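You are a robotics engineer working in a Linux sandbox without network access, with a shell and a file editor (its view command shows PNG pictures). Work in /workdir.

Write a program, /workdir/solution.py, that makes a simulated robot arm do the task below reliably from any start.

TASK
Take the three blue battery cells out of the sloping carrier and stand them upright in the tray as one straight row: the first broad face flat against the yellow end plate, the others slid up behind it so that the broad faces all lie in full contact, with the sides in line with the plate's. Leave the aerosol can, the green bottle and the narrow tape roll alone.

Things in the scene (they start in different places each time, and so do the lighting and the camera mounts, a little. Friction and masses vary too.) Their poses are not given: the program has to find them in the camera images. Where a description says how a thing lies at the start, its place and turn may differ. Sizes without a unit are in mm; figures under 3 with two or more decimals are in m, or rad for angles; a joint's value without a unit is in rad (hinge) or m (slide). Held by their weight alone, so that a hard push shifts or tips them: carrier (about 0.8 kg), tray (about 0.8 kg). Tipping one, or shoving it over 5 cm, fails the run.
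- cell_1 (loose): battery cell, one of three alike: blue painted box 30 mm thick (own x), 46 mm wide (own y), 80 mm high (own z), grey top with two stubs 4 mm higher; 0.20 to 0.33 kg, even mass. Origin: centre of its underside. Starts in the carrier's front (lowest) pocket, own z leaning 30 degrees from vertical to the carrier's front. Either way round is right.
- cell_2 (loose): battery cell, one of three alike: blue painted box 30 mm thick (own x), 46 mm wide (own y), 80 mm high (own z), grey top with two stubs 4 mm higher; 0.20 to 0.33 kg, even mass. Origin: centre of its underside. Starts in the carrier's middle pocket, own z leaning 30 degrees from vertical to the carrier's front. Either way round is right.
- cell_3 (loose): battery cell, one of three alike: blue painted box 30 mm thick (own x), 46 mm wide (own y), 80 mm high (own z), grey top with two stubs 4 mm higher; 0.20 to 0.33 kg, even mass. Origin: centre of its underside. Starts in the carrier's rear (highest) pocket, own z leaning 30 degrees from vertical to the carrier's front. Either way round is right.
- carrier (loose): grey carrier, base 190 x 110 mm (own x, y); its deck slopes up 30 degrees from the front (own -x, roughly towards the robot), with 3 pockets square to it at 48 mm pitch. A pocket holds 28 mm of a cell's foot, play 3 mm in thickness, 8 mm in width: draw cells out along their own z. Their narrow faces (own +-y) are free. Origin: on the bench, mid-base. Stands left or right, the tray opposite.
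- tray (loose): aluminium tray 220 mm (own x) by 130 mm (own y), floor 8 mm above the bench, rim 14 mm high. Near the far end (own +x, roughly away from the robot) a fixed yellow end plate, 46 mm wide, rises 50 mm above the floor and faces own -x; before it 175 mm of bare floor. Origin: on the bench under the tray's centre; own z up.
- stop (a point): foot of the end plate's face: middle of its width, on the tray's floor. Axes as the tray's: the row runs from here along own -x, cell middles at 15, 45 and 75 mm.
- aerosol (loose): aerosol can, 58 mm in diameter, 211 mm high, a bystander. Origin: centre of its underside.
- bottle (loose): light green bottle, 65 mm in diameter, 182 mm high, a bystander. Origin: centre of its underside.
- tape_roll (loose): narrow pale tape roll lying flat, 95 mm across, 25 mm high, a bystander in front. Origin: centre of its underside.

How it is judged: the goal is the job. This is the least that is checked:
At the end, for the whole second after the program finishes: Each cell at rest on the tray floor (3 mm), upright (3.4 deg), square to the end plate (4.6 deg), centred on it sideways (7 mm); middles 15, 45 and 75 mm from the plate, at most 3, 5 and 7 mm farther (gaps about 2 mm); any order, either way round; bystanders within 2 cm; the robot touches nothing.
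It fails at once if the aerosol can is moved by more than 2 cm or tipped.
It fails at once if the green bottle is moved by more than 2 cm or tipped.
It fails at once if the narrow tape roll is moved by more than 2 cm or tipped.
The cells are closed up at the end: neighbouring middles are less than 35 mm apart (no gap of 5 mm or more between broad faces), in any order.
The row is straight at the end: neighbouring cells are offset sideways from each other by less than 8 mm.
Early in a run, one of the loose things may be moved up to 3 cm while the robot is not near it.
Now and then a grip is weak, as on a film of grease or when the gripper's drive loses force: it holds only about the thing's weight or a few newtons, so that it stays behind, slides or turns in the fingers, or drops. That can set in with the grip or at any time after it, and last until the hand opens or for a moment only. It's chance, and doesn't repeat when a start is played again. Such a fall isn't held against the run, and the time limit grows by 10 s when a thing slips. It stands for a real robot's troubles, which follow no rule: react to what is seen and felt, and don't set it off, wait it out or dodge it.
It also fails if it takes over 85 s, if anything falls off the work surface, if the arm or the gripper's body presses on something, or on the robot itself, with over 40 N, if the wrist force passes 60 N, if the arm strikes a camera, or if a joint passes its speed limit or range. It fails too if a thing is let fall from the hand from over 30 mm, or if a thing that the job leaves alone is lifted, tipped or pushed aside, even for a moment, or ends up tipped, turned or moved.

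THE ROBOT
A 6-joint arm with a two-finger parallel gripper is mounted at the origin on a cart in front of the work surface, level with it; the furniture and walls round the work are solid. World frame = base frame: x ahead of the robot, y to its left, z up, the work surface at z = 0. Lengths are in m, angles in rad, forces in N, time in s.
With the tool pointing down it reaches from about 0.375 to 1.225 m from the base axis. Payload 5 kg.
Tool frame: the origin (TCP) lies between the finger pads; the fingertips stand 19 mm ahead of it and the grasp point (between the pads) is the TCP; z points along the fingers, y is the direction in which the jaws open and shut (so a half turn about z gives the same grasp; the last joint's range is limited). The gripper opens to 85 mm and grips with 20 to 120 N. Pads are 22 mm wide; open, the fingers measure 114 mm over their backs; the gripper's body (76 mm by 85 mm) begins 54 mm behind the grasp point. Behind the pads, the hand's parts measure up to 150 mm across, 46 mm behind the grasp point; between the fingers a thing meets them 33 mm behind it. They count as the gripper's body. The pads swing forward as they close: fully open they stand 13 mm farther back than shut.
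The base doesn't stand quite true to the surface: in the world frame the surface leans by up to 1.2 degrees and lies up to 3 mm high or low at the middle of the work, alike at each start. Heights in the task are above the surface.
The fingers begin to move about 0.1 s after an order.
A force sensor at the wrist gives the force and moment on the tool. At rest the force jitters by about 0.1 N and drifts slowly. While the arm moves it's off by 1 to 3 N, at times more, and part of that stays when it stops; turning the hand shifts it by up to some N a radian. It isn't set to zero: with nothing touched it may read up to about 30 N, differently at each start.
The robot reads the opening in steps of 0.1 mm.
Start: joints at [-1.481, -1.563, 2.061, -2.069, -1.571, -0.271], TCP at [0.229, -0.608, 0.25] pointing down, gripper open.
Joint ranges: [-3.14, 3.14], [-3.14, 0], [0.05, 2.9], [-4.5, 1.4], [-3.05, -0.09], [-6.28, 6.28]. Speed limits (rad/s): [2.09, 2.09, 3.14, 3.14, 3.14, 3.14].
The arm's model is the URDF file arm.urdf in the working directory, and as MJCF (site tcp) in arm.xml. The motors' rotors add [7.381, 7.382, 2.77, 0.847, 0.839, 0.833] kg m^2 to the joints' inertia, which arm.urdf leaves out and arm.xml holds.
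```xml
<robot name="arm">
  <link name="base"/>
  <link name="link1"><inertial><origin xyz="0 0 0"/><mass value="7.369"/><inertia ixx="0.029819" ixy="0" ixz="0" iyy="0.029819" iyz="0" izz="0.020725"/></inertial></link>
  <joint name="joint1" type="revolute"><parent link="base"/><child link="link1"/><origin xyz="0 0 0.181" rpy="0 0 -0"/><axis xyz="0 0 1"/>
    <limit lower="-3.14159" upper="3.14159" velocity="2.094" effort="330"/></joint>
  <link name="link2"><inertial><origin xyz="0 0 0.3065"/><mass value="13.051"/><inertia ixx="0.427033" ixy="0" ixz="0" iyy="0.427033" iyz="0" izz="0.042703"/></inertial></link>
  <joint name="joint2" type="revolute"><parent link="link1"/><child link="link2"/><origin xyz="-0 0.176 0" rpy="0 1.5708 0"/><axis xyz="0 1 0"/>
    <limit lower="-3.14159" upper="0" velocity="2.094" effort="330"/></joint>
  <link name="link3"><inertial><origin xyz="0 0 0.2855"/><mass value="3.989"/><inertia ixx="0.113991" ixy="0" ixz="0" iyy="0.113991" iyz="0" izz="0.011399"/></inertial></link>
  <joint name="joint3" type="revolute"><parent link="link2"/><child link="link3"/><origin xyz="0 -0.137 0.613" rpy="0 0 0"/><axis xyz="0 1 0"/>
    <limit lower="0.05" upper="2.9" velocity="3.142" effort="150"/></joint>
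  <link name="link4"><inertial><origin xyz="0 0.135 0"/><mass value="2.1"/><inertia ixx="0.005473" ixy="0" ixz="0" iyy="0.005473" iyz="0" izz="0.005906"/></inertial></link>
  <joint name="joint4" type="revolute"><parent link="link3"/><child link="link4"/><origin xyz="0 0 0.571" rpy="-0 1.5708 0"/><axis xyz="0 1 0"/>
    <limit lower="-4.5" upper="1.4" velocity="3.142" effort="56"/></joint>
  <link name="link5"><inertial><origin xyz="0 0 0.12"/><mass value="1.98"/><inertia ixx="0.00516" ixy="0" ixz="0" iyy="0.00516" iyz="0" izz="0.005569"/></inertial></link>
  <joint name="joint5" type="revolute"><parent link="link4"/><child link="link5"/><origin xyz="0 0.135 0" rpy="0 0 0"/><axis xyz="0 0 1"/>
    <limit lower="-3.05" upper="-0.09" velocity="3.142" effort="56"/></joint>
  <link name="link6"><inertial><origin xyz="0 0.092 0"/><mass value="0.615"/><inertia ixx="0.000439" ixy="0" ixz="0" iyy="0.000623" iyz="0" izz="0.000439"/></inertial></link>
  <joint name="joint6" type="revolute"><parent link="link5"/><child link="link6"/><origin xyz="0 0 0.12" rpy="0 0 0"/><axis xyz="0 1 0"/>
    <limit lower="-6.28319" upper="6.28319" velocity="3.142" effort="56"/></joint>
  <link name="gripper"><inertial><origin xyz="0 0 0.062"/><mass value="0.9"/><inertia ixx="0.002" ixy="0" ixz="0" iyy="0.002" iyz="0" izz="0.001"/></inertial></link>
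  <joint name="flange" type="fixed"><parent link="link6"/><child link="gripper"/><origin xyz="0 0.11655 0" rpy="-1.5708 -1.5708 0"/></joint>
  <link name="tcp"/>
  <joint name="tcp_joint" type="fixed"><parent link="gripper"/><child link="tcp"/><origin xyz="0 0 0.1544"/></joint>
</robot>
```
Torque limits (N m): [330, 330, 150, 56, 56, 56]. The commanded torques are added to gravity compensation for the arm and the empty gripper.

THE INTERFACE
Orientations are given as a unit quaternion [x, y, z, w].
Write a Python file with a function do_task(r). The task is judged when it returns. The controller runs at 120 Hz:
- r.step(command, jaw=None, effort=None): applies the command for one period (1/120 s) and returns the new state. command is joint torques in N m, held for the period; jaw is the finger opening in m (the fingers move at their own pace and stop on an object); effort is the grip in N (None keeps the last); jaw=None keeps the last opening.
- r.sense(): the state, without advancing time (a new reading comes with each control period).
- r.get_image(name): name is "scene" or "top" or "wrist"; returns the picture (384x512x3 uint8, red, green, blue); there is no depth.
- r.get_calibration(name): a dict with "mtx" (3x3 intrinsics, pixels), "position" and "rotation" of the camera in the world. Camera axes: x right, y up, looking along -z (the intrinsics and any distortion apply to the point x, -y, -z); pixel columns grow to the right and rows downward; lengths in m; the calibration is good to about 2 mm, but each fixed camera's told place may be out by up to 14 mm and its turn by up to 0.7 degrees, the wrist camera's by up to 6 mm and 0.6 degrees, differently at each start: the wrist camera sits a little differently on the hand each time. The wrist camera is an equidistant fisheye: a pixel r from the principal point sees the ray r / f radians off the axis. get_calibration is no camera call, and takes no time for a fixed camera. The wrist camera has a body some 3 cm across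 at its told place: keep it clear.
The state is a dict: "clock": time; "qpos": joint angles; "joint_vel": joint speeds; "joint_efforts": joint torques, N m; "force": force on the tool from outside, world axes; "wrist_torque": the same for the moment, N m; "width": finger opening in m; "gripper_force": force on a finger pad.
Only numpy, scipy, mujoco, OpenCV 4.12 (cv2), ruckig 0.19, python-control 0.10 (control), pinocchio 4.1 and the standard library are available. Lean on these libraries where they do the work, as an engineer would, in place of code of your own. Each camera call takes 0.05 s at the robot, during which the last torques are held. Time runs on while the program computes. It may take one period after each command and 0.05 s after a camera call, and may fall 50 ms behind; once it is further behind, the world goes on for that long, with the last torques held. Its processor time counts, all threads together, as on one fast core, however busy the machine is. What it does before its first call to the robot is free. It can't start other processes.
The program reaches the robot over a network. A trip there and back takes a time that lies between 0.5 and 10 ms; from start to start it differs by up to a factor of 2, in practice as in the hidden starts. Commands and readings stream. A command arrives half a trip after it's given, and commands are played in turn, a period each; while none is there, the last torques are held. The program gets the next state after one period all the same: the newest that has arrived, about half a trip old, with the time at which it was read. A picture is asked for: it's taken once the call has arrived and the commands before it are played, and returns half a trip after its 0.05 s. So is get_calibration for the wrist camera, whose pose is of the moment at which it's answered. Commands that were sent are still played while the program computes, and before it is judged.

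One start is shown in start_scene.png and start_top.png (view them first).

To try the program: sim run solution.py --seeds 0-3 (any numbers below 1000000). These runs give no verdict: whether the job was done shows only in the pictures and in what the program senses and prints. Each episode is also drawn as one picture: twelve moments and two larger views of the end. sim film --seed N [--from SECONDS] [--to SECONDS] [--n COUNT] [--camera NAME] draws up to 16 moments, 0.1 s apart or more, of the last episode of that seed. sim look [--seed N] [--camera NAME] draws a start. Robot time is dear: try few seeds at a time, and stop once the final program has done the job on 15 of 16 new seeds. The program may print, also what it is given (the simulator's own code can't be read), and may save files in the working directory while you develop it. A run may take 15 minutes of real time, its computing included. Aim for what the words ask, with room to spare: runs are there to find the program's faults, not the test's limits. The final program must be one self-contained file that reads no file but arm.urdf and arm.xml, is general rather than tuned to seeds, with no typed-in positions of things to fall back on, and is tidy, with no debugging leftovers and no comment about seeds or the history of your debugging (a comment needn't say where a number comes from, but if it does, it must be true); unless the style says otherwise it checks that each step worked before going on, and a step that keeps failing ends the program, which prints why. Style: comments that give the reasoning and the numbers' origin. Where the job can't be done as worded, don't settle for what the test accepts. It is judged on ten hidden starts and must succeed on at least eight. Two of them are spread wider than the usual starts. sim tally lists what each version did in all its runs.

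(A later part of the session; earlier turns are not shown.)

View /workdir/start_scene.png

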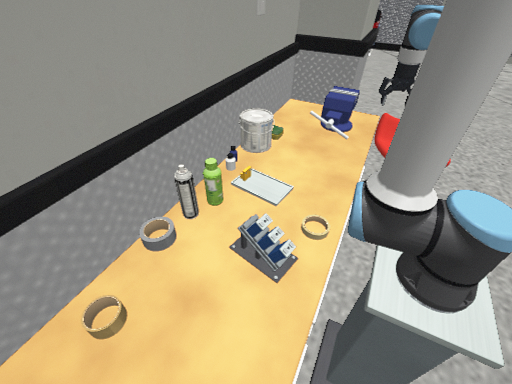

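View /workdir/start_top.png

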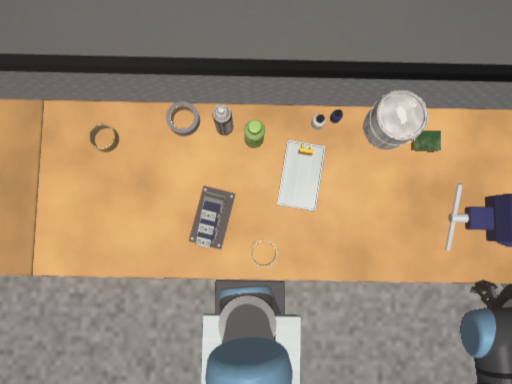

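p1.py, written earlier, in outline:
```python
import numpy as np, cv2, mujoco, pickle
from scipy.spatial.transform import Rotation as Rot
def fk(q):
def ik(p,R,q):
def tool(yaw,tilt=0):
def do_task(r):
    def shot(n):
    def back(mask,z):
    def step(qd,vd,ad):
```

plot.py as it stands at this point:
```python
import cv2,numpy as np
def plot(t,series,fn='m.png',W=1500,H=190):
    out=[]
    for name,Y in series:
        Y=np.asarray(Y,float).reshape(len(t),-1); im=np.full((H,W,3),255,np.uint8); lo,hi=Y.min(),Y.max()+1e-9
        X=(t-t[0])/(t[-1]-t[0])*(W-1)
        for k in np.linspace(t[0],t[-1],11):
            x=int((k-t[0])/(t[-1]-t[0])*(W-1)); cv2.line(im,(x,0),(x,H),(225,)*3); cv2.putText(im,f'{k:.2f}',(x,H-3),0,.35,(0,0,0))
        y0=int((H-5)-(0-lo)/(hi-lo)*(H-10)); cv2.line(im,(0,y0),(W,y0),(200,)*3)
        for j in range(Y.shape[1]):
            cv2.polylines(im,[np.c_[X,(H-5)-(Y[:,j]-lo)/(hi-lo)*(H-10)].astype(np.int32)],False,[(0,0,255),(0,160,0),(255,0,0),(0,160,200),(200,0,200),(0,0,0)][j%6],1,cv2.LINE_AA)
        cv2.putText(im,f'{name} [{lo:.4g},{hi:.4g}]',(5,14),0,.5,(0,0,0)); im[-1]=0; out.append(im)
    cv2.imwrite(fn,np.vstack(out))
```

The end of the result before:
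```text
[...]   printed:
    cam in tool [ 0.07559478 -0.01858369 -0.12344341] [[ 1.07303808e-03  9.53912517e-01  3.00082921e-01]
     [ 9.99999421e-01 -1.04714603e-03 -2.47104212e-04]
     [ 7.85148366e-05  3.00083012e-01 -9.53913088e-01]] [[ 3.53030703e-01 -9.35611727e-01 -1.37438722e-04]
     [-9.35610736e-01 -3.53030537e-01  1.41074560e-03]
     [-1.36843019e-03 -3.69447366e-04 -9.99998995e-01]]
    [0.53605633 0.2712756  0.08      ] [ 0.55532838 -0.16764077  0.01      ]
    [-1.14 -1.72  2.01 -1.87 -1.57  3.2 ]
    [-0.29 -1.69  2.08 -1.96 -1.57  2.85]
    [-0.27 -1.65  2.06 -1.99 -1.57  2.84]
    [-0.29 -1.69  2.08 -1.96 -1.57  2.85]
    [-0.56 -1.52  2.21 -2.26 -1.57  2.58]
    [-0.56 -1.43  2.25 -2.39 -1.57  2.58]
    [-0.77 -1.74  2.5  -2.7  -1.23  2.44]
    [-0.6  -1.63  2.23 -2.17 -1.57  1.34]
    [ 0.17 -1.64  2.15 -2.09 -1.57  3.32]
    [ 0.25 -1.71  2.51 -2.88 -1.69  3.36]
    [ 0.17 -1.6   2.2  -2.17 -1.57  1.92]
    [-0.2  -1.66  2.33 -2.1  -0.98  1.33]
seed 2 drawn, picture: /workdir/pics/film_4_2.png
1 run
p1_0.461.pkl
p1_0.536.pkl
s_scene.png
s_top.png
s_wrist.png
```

```bash
cd /workdir; python - <<'E'
import pickle,numpy as np
from p1 import *
from plot import plot
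from scipy import signal
np.set_printoptions(precision=2,suppress=True,linewidth=200)
sh,L=pickle.load(open('data/p1_0.536.pkl','rb'))
A=L[(L[:,0]>5.4)&(L[:,0]<15.2)]
fk(A[0,1:7]); mujoco.mj_forward(m,d); M=np.zeros((6,6))
for i in range(6): mujoco.mj_mulM(m,d,M[i],np.eye(6)[i])
print(M)
u=A[:,31:37]; v=A[:,25:31]; q=A[:,19:25]; ef=A[:,43:49]
def frf(y):
    S=lambda a,b:signal.csd(a,b,120,nperseg=60)[1]
    Suu=np.array([[S(u[:,j],u[:,i]) for j in range(6)] for i in range(6)]).transpose(2,0,1)
    Syu=np.array([[S(u[:,j],y[:,i]) for j in range(6)] for i in range(6)]).transpose(2,0,1)
    return Syu@np.linalg.inv(Suu)
f=np.arange(31)*2.
G=frf(v); Gq=frf(np.r_[np.zeros((1,6)),np.diff(q,axis=0)]*120);Ge=frf(ef)
for k in range(1,31):
    g=np.diag(G[k]@M)*2j*np.pi*f[k]; gq=np.diag(Gq[k]@M)*2j*np.pi*f[k]
    print(f[k],abs(g),np.degrees(np.angle(g)).round(), '|',abs(gq[1]).round(2),np.degrees(np.angle(gq[1])).round(),'|',abs(Ge[k,0,0]).round(2),np.degrees(np.angle(Ge[k,0,0])).round())
A=L[(L[:,0]>15.5)&(L[:,0]<30)]
plot(A[:,0],[('e',A[:,1:7]-A[:,19:25]),('v',A[:,25:31]),('tau',A[:,31:34]),('tau',A[:,34:37]),('F',A[:,37:40]-A[0,37:40]),('T',A[:,40:43])])
ims=[s[1][...,::-1] for s in sh if s[0]=='wrist'][1:]
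cv2.imwrite('m2.png',np.vstack([np.hstack([cv2.resize(i[50:300,130:380],None,fx=3,fy=3,interpolation=cv2.INTER_CUBIC) for i in p]) for p in ([ims[1],ims[4]],[ims[6],ims[8]])]))
E
```

View /workdir/m.png

View /workdir/m2.png

```text
[[ 9.89 -1.12  0.27  0.04  0.12 -0.  ]
 [-1.12 12.6   1.43  0.2   0.    0.  ]
 [ 0.27  1.43  5.67  0.37  0.   -0.  ]
 [ 0.04  0.2   0.37  0.94  0.   -0.  ]
 [ 0.12  0.    0.    0.    0.88  0.  ]
 [-0.    0.   -0.   -0.    0.    0.83]]
2.0 [0.69 0.79 0.78 0.71 0.74 0.7 ] [-11.  -8. -10. -10. -11.  -8.] | 0.8 -12.0 | 0.73 -15.0
4.0 [1.02 0.93 1.   1.03 1.01 1.11] [-16. -19. -17. -17. -17. -12.] | 0.96 -26.0 | 0.73 -23.0
6.0 [1.1  1.03 1.05 1.07 1.05 1.03] [-22. -26. -27. -25. -25. -25.] | 1.08 -33.0 | 0.73 -32.0
8.0 [1.03 1.02 0.93 1.04 1.07 1.05] [-35. -34. -35. -38. -34. -35.] | 1.11 -45.0 | 0.74 -46.0
10.0 [0.99 0.99 0.93 1.01 1.02 1.03] [-43. -44. -43. -43. -43. -44.] | 1.15 -58.0 | 0.73 -59.0
12.0 [0.99 0.89 0.85 1.03 1.04 1.06] [-53. -53. -53. -49. -52. -52.] | 1.13 -70.0 | 0.76 -70.0
14.0 [0.94 0.82 0.76 1.03 1.03 1.04] [-60. -64. -65. -60. -63. -62.] | 1.17 -87.0 | 0.74 -83.0
16.0 [0.96 0.75 0.62 1.04 1.05 1.04] [-70. -68. -66. -68. -72. -72.] | 1.3 -98.0 | 0.76 -95.0
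18.0 [0.88 0.61 0.49 0.99 1.08 1.05] [-79. -72. -73. -79. -78. -80.] | 1.42 -113.0 | 0.77 -107.0
20.0 [0.82 0.49 0.33 0.99 1.01 1.05] [-84. -65. -47. -89. -87. -90.] | 1.58 -128.0 | 0.76 -119.0
22.0 [0.85 0.59 0.66 1.   1.05 1.08] [-88. -29.   5. -96. -98. -98.] | 1.76 -146.0 | 0.8 -131.0
24.0 [0.89 1.04 1.39 1.03 1.09 1.09] [ -88.  -15.    4.  -99. -107. -107.] | 2.21 -170.0 | 0.81 -145.0
26.0 [0.98 1.96 2.96 1.07 1.13 1.1 ] [ -94.  -45.  -30. -107. -114. -116.] | 2.1 156.0 | 0.78 -159.0
28.0 [1.09 2.42 3.44 1.25 1.15 1.11] [ -95.  -70.  -56. -118. -124. -125.] | 1.96 131.0 | 0.82 -177.0
30.0 [1.34 2.55 3.8  1.3  1.13 1.13] [-103.  -95.  -81. -128. -135. -134.] | 1.82 108.0 | 0.79 170.0
32.0 [1.55 2.48 3.98 1.3  1.11 1.12] [-117. -114. -106. -137. -145. -142.] | 1.44 92.0 | 0.73 158.0
34.0 [1.71 2.48 3.81 1.38 1.1  1.16] [-131. -130. -125. -147. -151. -151.] | 1.23 69.0 | 0.69 147.0
36.0 [1.57 2.58 3.76 1.33 1.16 1.19] [-147. -148. -139. -160. -161. -163.] | 0.92 42.0 | 0.7 135.0
38.0 [1.7  2.56 3.41 1.32 1.19 1.25] [-162. -158. -155. -171. -167. -174.] | 0.8 34.0 | 0.68 124.0
40.0 [1.75 2.53 3.24 1.35 1.31 1.24] [-168. -165. -169. -178. -177.  178.] | 0.79 19.0 | 0.67 114.0
42.0 [1.82 2.41 3.15 1.31 1.23 1.29] [-179.  180. -180.  175.  172.  170.] | 0.57 -7.0 | 0.67 103.0
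44.0 [1.75 2.41 3.22 1.33 1.33 1.29] [171. 170. 170. 162. 163. 160.] | 0.5 -33.0 | 0.65 91.0
46.0 [1.76 2.47 3.17 1.39 1.26 1.3 ] [160. 160. 156. 150. 153. 154.] | 0.57 -48.0 | 0.65 80.0
48.0 [1.94 2.48 3.14 1.38 1.29 1.32] [152. 146. 147. 143. 145. 146.] | 0.35 -41.0 | 0.65 69.0
50.0 [1.91 2.48 3.1  1.49 1.41 1.38] [138. 135. 141. 136. 136. 138.] | 0.42 -53.0 | 0.65 57.0
52.0 [1.81 2.64 3.17 1.51 1.43 1.52] [128. 129. 133. 126. 127. 126.] | 0.39 -64.0 | 0.65 46.0
54.0 [1.99 2.71 3.33 1.55 1.49 1.61] [118. 120. 119. 119. 117. 119.] | 0.28 -49.0 | 0.65 34.0
56.0 [2.09 2.79 3.49 1.6  1.56 1.55] [112. 111. 109. 108. 107. 113.] | 0.37 -87.0 | 0.64 24.0
58.0 [2.13 2.77 3.54 1.71 1.56 1.59] [104. 100.  99.  98.  99.  99.] | 0.36 -67.0 | 0.64 11.0
60.0 [2.08 2.94 3.52 1.66 1.58 1.62] [90. 90. 90. 90. 90. 90.] | 0.27 -90.0 | 0.63 0.0
```

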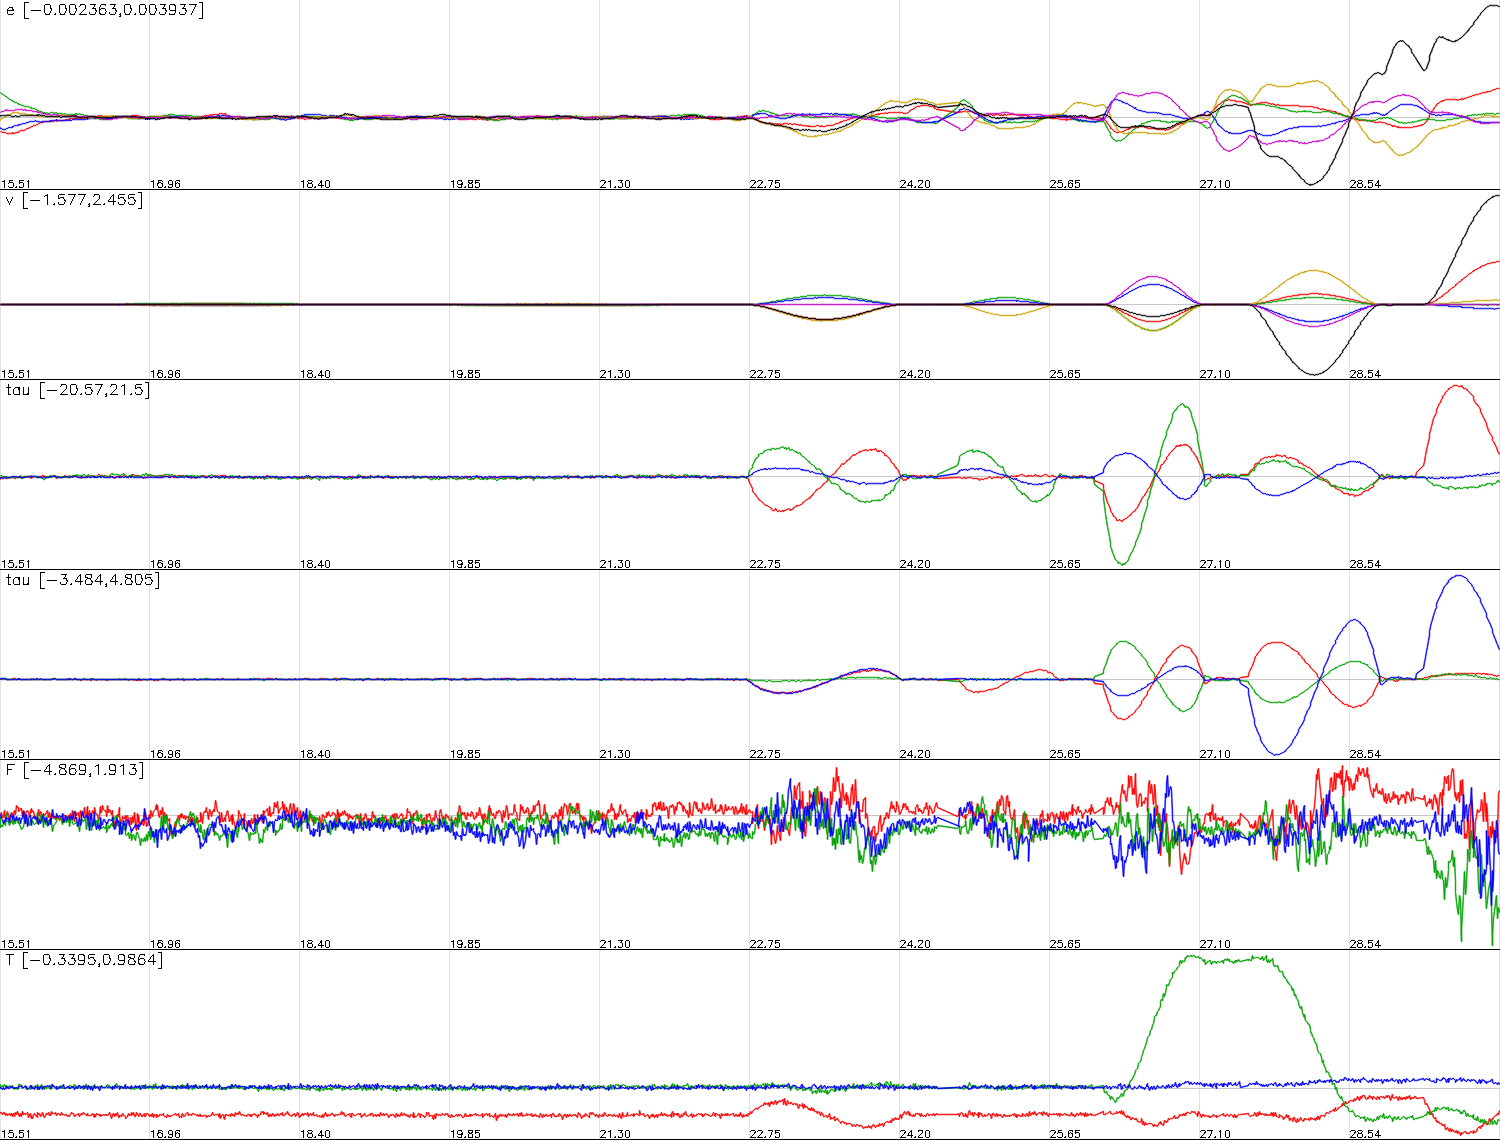

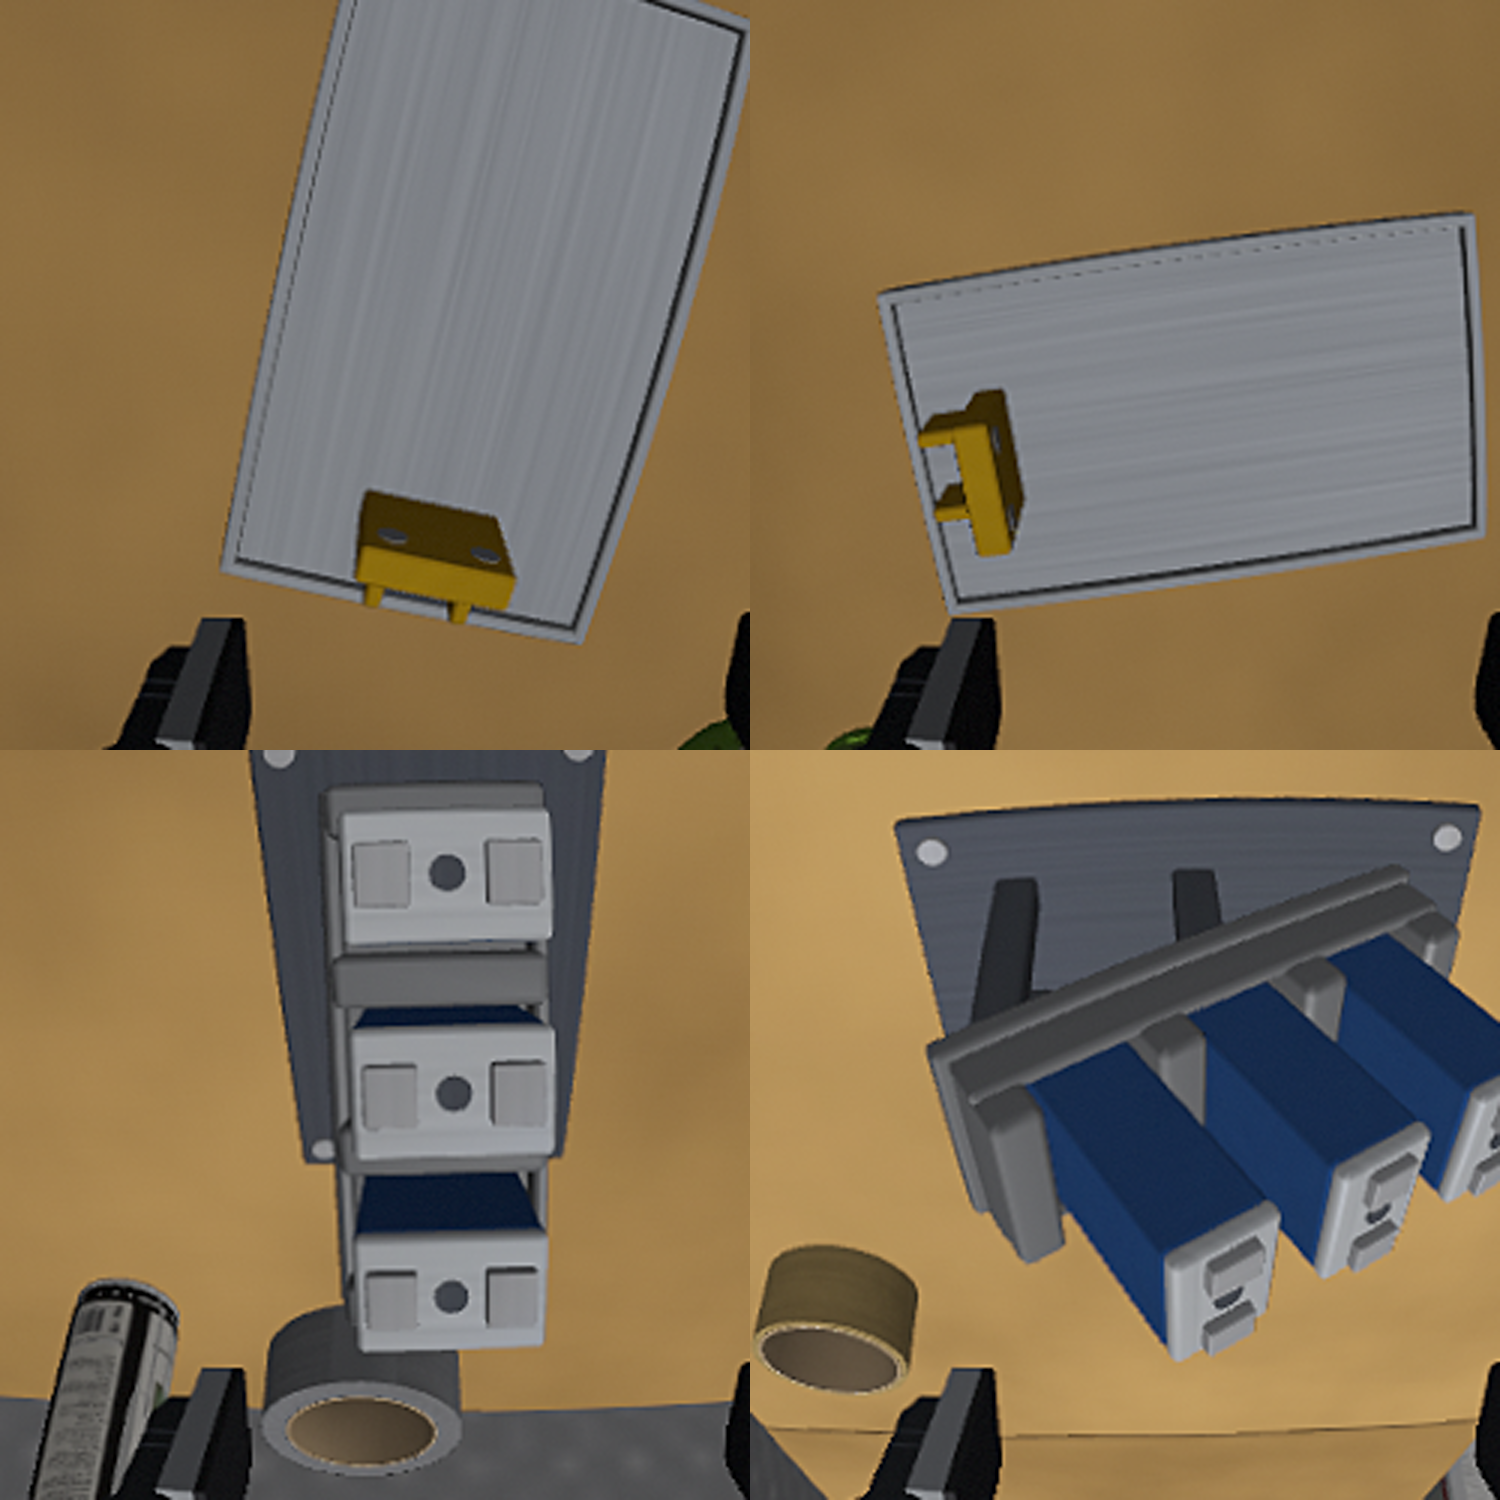

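```bash
cd /workdir; python - <<'E'
import pickle,numpy as np,cv2
ims=[]
for f in ('461','536'):
    sh,L=pickle.load(open(f'data/p1_0.{f}.pkl','rb'))
    for n in ('top','wrist'): print([s for s in sh if s[0]==n][0][2]['mtx'][[0,0,1],[0,2,2]])
    w=[s[1] for s in sh if s[0]=='wrist']; ims+=[sh[0][1],w[1],w[7]]
def feat(im):
    f=im.astype(np.float32); r,g,b=f[...,0],f[...,1],f[...,2]
    w=(r-b)/(f.max(2)+8); h=(r-g)/(f.max(2)+8)
    return w,h
rows=[]
for im in ims:
    w,h=feat(im)
    rows.append(np.hstack([im[...,::-1],cv2.applyColorMap(np.uint8(np.clip((w+1)*127,0,255)),cv2.COLORMAP_TURBO),cv2.applyColorMap(np.uint8(np.clip((h+.1)*600,0,255)),cv2.COLORMAP_TURBO)]))
cv2.imwrite('m.png',np.vstack([rows[0],rows[1],rows[2],rows[4]]))
for i in range(7,16):
    im=cv2.imread(f'pics/look_{i}.png')[...,::-1]; w,h=feat(im); R=(slice(130,270),slice(150,360))
    print(np.histogram(w[R],np.arange(-1,1.01,.1))[0], np.percentile(h[R][w[R]>.4],[1,50,99]).round(2))
E
```

View /workdir/m.png

```text
[425.51955864 251.43063738 188.94003676]
[297.31863964 256.82678247 195.89274228]
[425.51955864 251.43063738 188.94003676]
[297.31863964 256.82678247 195.89274228]
[    0     0     0     0   193    56    36    54   169  2347  1648   148
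   235   414 12164 11889    47     0     0     0] [0.19 0.22 0.23]
[    0     0     0     4   169    59    53    49    54  1604  2489   273
   356   441 23735    68    46     0     0     0] [0.18 0.21 0.23]
[    0     0     0    48   136    44    37    42    62  1602  2694   216
   239   455 23753    25    47     0     0     0] [0.19 0.22 0.24]
[    0     0     0    38   159    55    49    45    64  1138  3520   294
   329   506 23135    22    46     0     0     0] [0.2  0.22 0.23]
[    0     0     0    59   126    54    46    36    76  3274   657   225
   419   535 23826    25    42     0     0     0] [0.19 0.22 0.22]
[    0     0     0     0     0     0   173    78    55   302  3505   493
   244   573 23919    41    17     0     0     0] [0.2  0.22 0.23]
[    0     0     0   100   126    53    53    53    49  3131   975   170
   138   409 23522   579    42     0     0     0] [0.21 0.23 0.24]
[    0     0     0     0   145    38    44    36    59  3186  1205   377
   280   550 23412    23    45     0     0     0] [0.19 0.21 0.23]
[    0     0     0   125    70    49    49    32    69   868  3140   206
   490   478 23759    18    47     0     0     0] [0.2  0.23 0.23]
```

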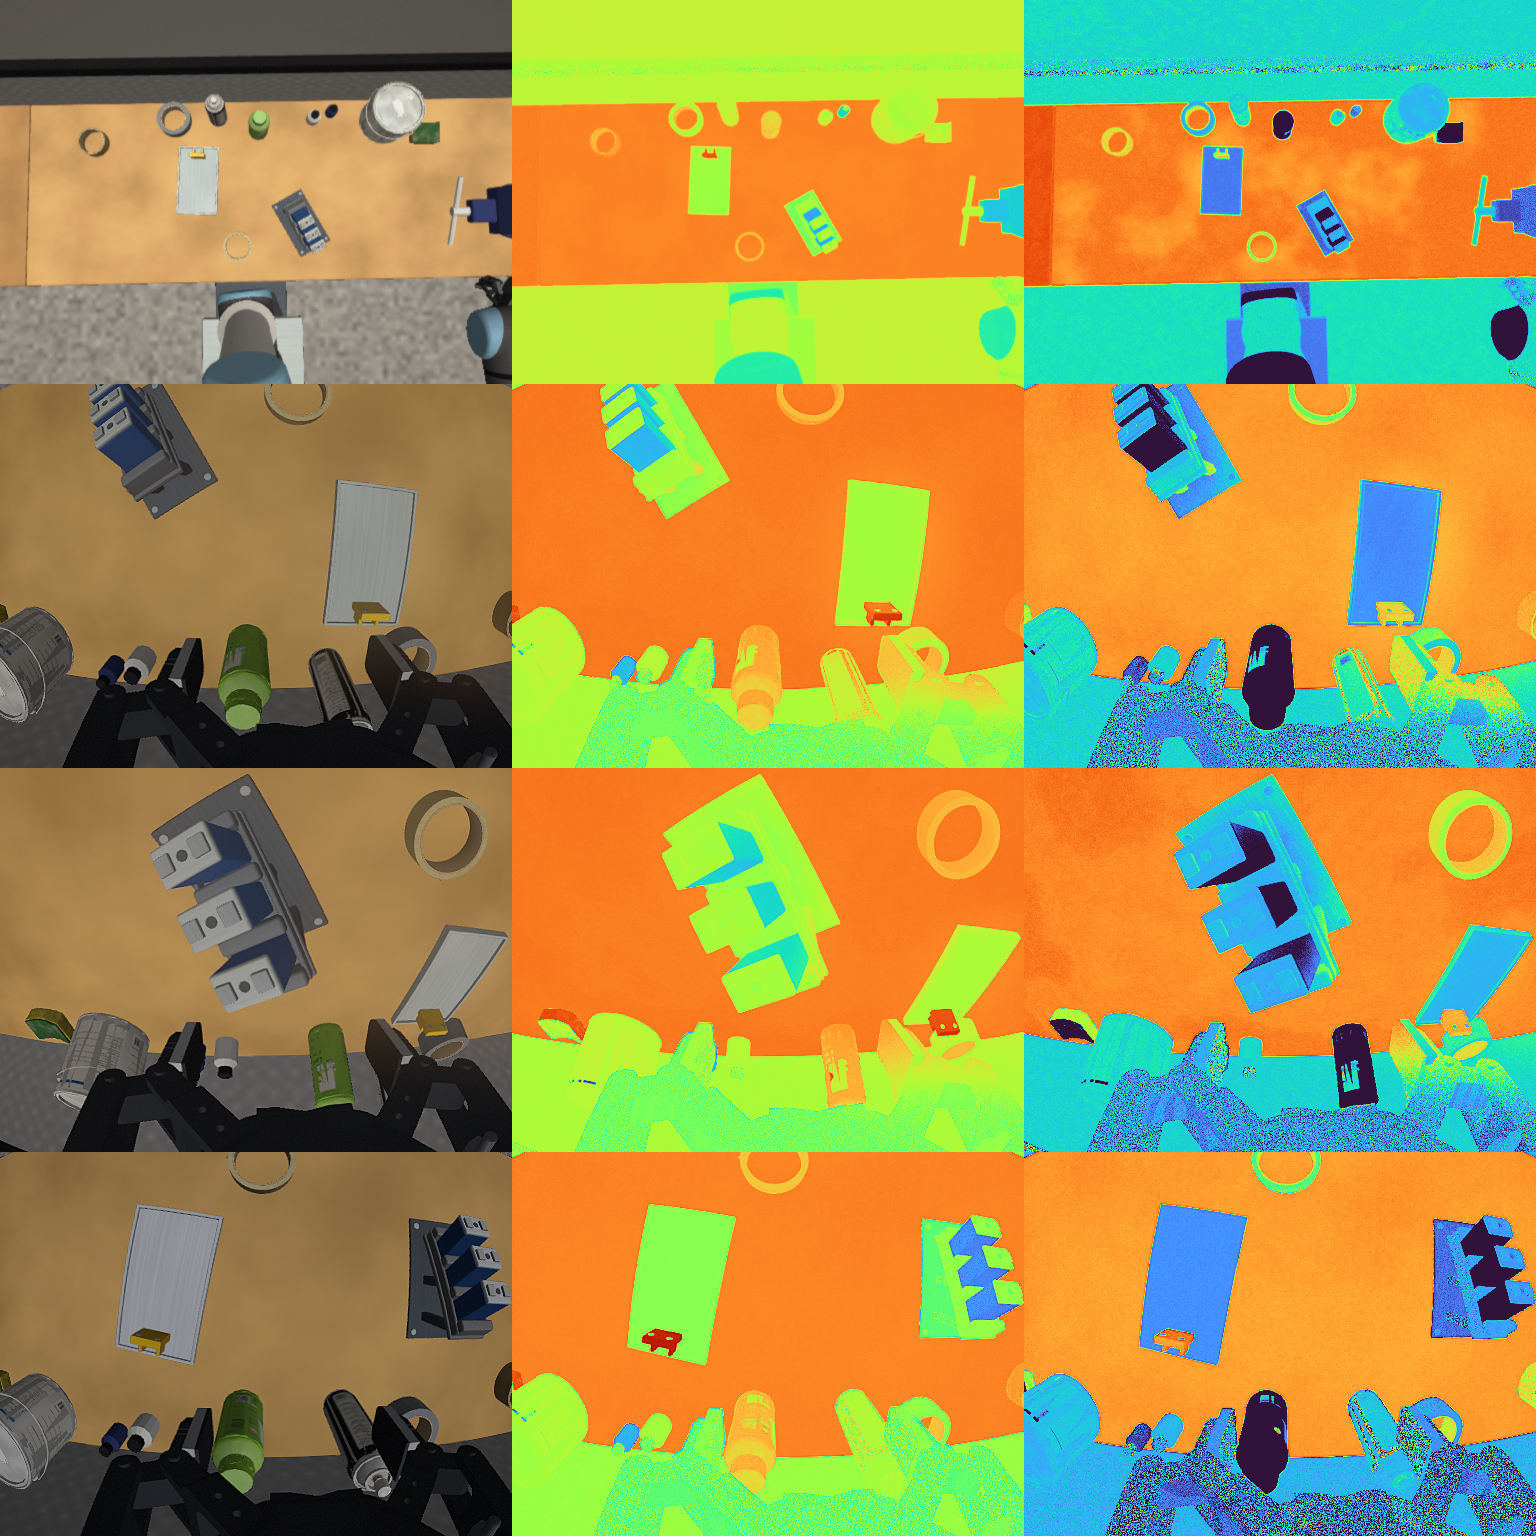

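```bash
cd /workdir; for s in 11 12 13 14 15 16 17 18 19 20 21 22; do sim look --seed $s --camera wrist; done | awk '{print $2}' > l.txt; python - <<'E'
import pickle,numpy as np,cv2
ims=[cv2.imread(l.strip()) for l in open('l.txt')]
ims=[np.uint8(255*(i/255.)**.6) for i in ims]
cv2.imwrite('m.png',np.vstack([np.hstack(ims[i:i+3]) for i in (0,3,6,9)]))
sh,L=pickle.load(open(f'data/p1_0.461.pkl','rb'))
w=[s[1] for s in sh if s[0]=='wrist']
im=w[7]
for v,u in [(75,240),(100,215),(140,255),(200,275),(192,245),(80,190),(220,235),(100,280),(50,250),(130,230),(100,340),(100,100)]: print(v,u,im[v-1:v+2,u-1:u+2].reshape(-1,3).mean(0).round())
cv2.imwrite('m2.png',np.hstack([cv2.resize(w[k][0:300,130:380,::-1],None,fx=3,fy=3,interpolation=cv2.INTER_CUBIC) for k in (7,9)]))
E
```

View /workdir/m.png

View /workdir/m2.png

```text
75 240 [39. 48. 67.]
100 215 [48. 63. 92.]
140 255 [40. 50. 70.]
200 275 [48. 56. 77.]
192 245 [45. 52. 69.]
80 190 [132. 131. 130.]
220 235 [154. 155. 150.]
100 280 [81. 81. 82.]
50 250 [82. 82. 83.]
130 230 [150. 151. 146.]
100 340 [168. 131.  76.]
100 100 [168. 130.  75.]
```

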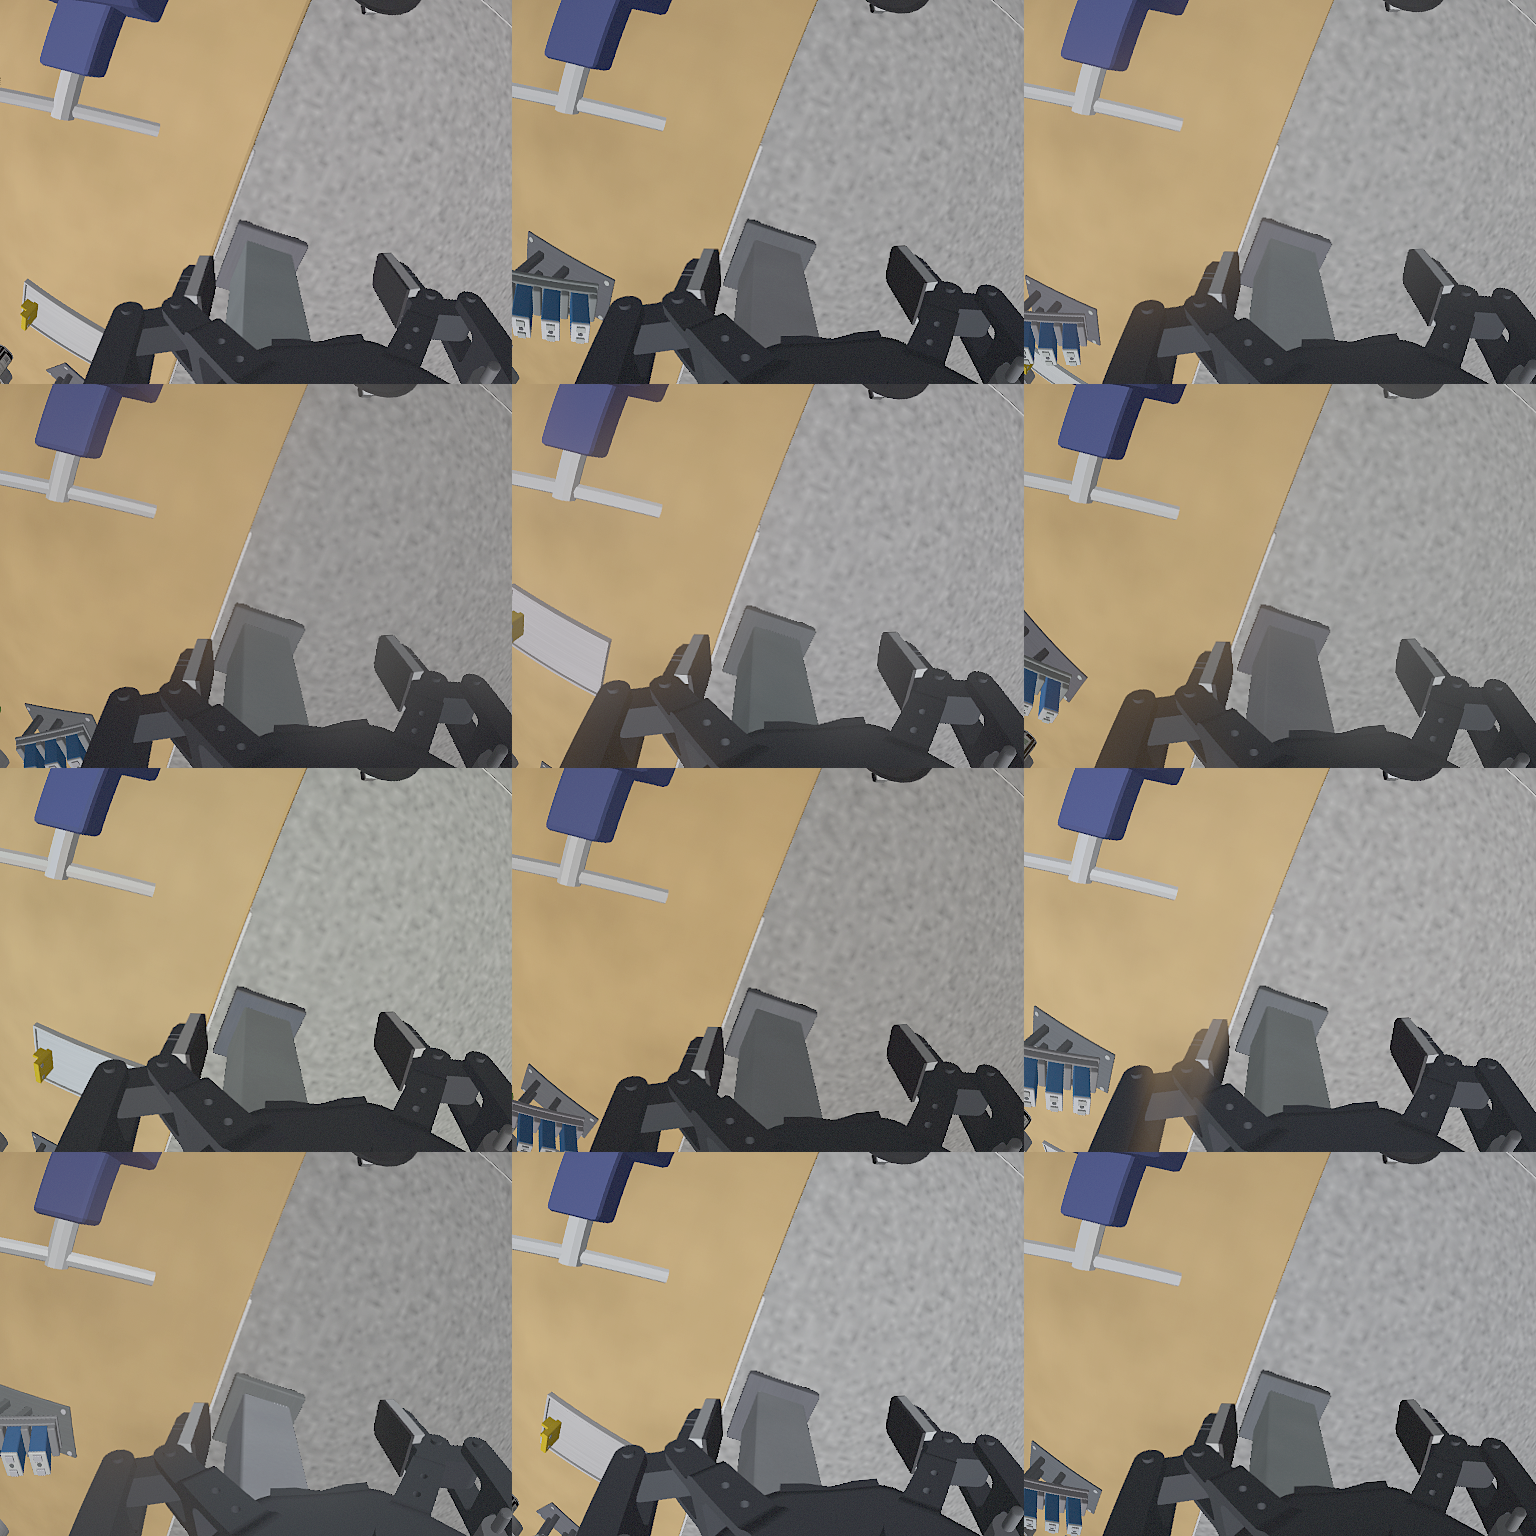

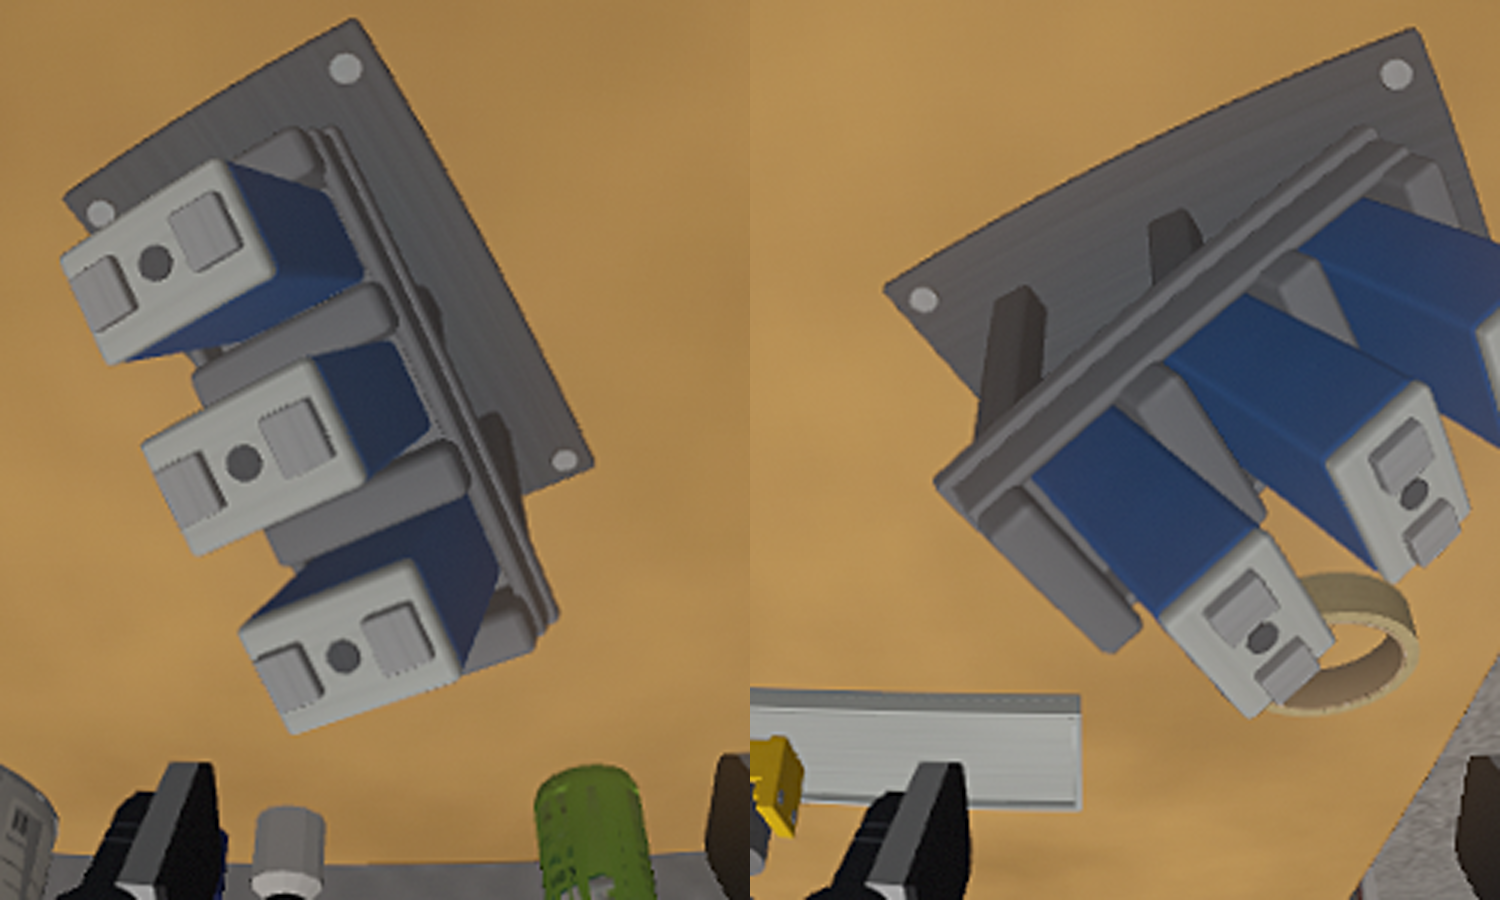

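```bash
cd /workdir; python -c "import mujoco;print(mujoco.__version__)"; cat > tri.py <<'E'
import pickle,numpy as np,cv2
from scipy.spatial.transform import Rotation as Rot
sh,L=pickle.load(open('data/p1_0.536.pkl','rb'))
w=[s for s in sh if s[0]=='wrist']
def ray(k,u,v):
    c=w[k][2];K=c['mtx'];x=(u-K[0,2])/K[0,0];y=(v-K[1,2])/K[1,1];r=np.hypot(x,y)
    return c['position'],Rot.from_quat(c['rotation']).apply([np.sin(r)*x/r,-np.sin(r)*y/r,-np.cos(r)])
def tri(*o):
    A=np.zeros((3,3));b=np.zeros(3)
    for k,u,v in o:
        p,d=ray(k,130+(u%750+.5)/3-.5,50+(v%750+.5)/3-.5);P=np.eye(3)-np.outer(d,d);A+=P;b+=P@p
    return (np.linalg.solve(A,b)*1e3).round(1)
print('vent3',tri((7,451,1297),(9,1255,1297)),'vent2',tri((7,454,1093),(9,1379,1214)))
print('corner',tri((7,305,1162),(9,895,823)),'dot',tri((7,279,753),(9,1447,838)),tri((7,323,1150),(9,931,852)))
print('plate',tri((2,365,492),(5,1003,390)),tri((2,362,545),(5,988,421)),tri((2,515,575),(5,1010,553)),tri((2,356,581),(5,958,425)))
print('tray',tri((2,221,569),(5,878,293)),tri((2,582,644),(5,950,614)))
cv2.imwrite('m2.png',np.hstack([cv2.resize(w[k][1][230:384,90:512,::-1],None,fx=3.5,fy=3.5,interpolation=cv2.INTER_CUBIC).transpose(1,0,2) for k in (0,5)]).transpose(1,0,2).clip(0,127)*2)
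E
python tri.py
```

View /workdir/m2.png

```text
3.10.0
vent3 [526.9 266.9 153.9] vent2 [492.  267.5 128. ]
corner [629.2 220.4  13.4] dot [456.5 221.8  15.8] [617.6 228.8  18.3]
plate [ 611.9 -191.8   39.5] [ 610.6 -192.    79.3] [ 620.5 -152.2   78.9] [ 619.4 -194.    80.9]
tray [ 640.2 -237.3   33.4] [ 662.7 -123.4   43.1]
```

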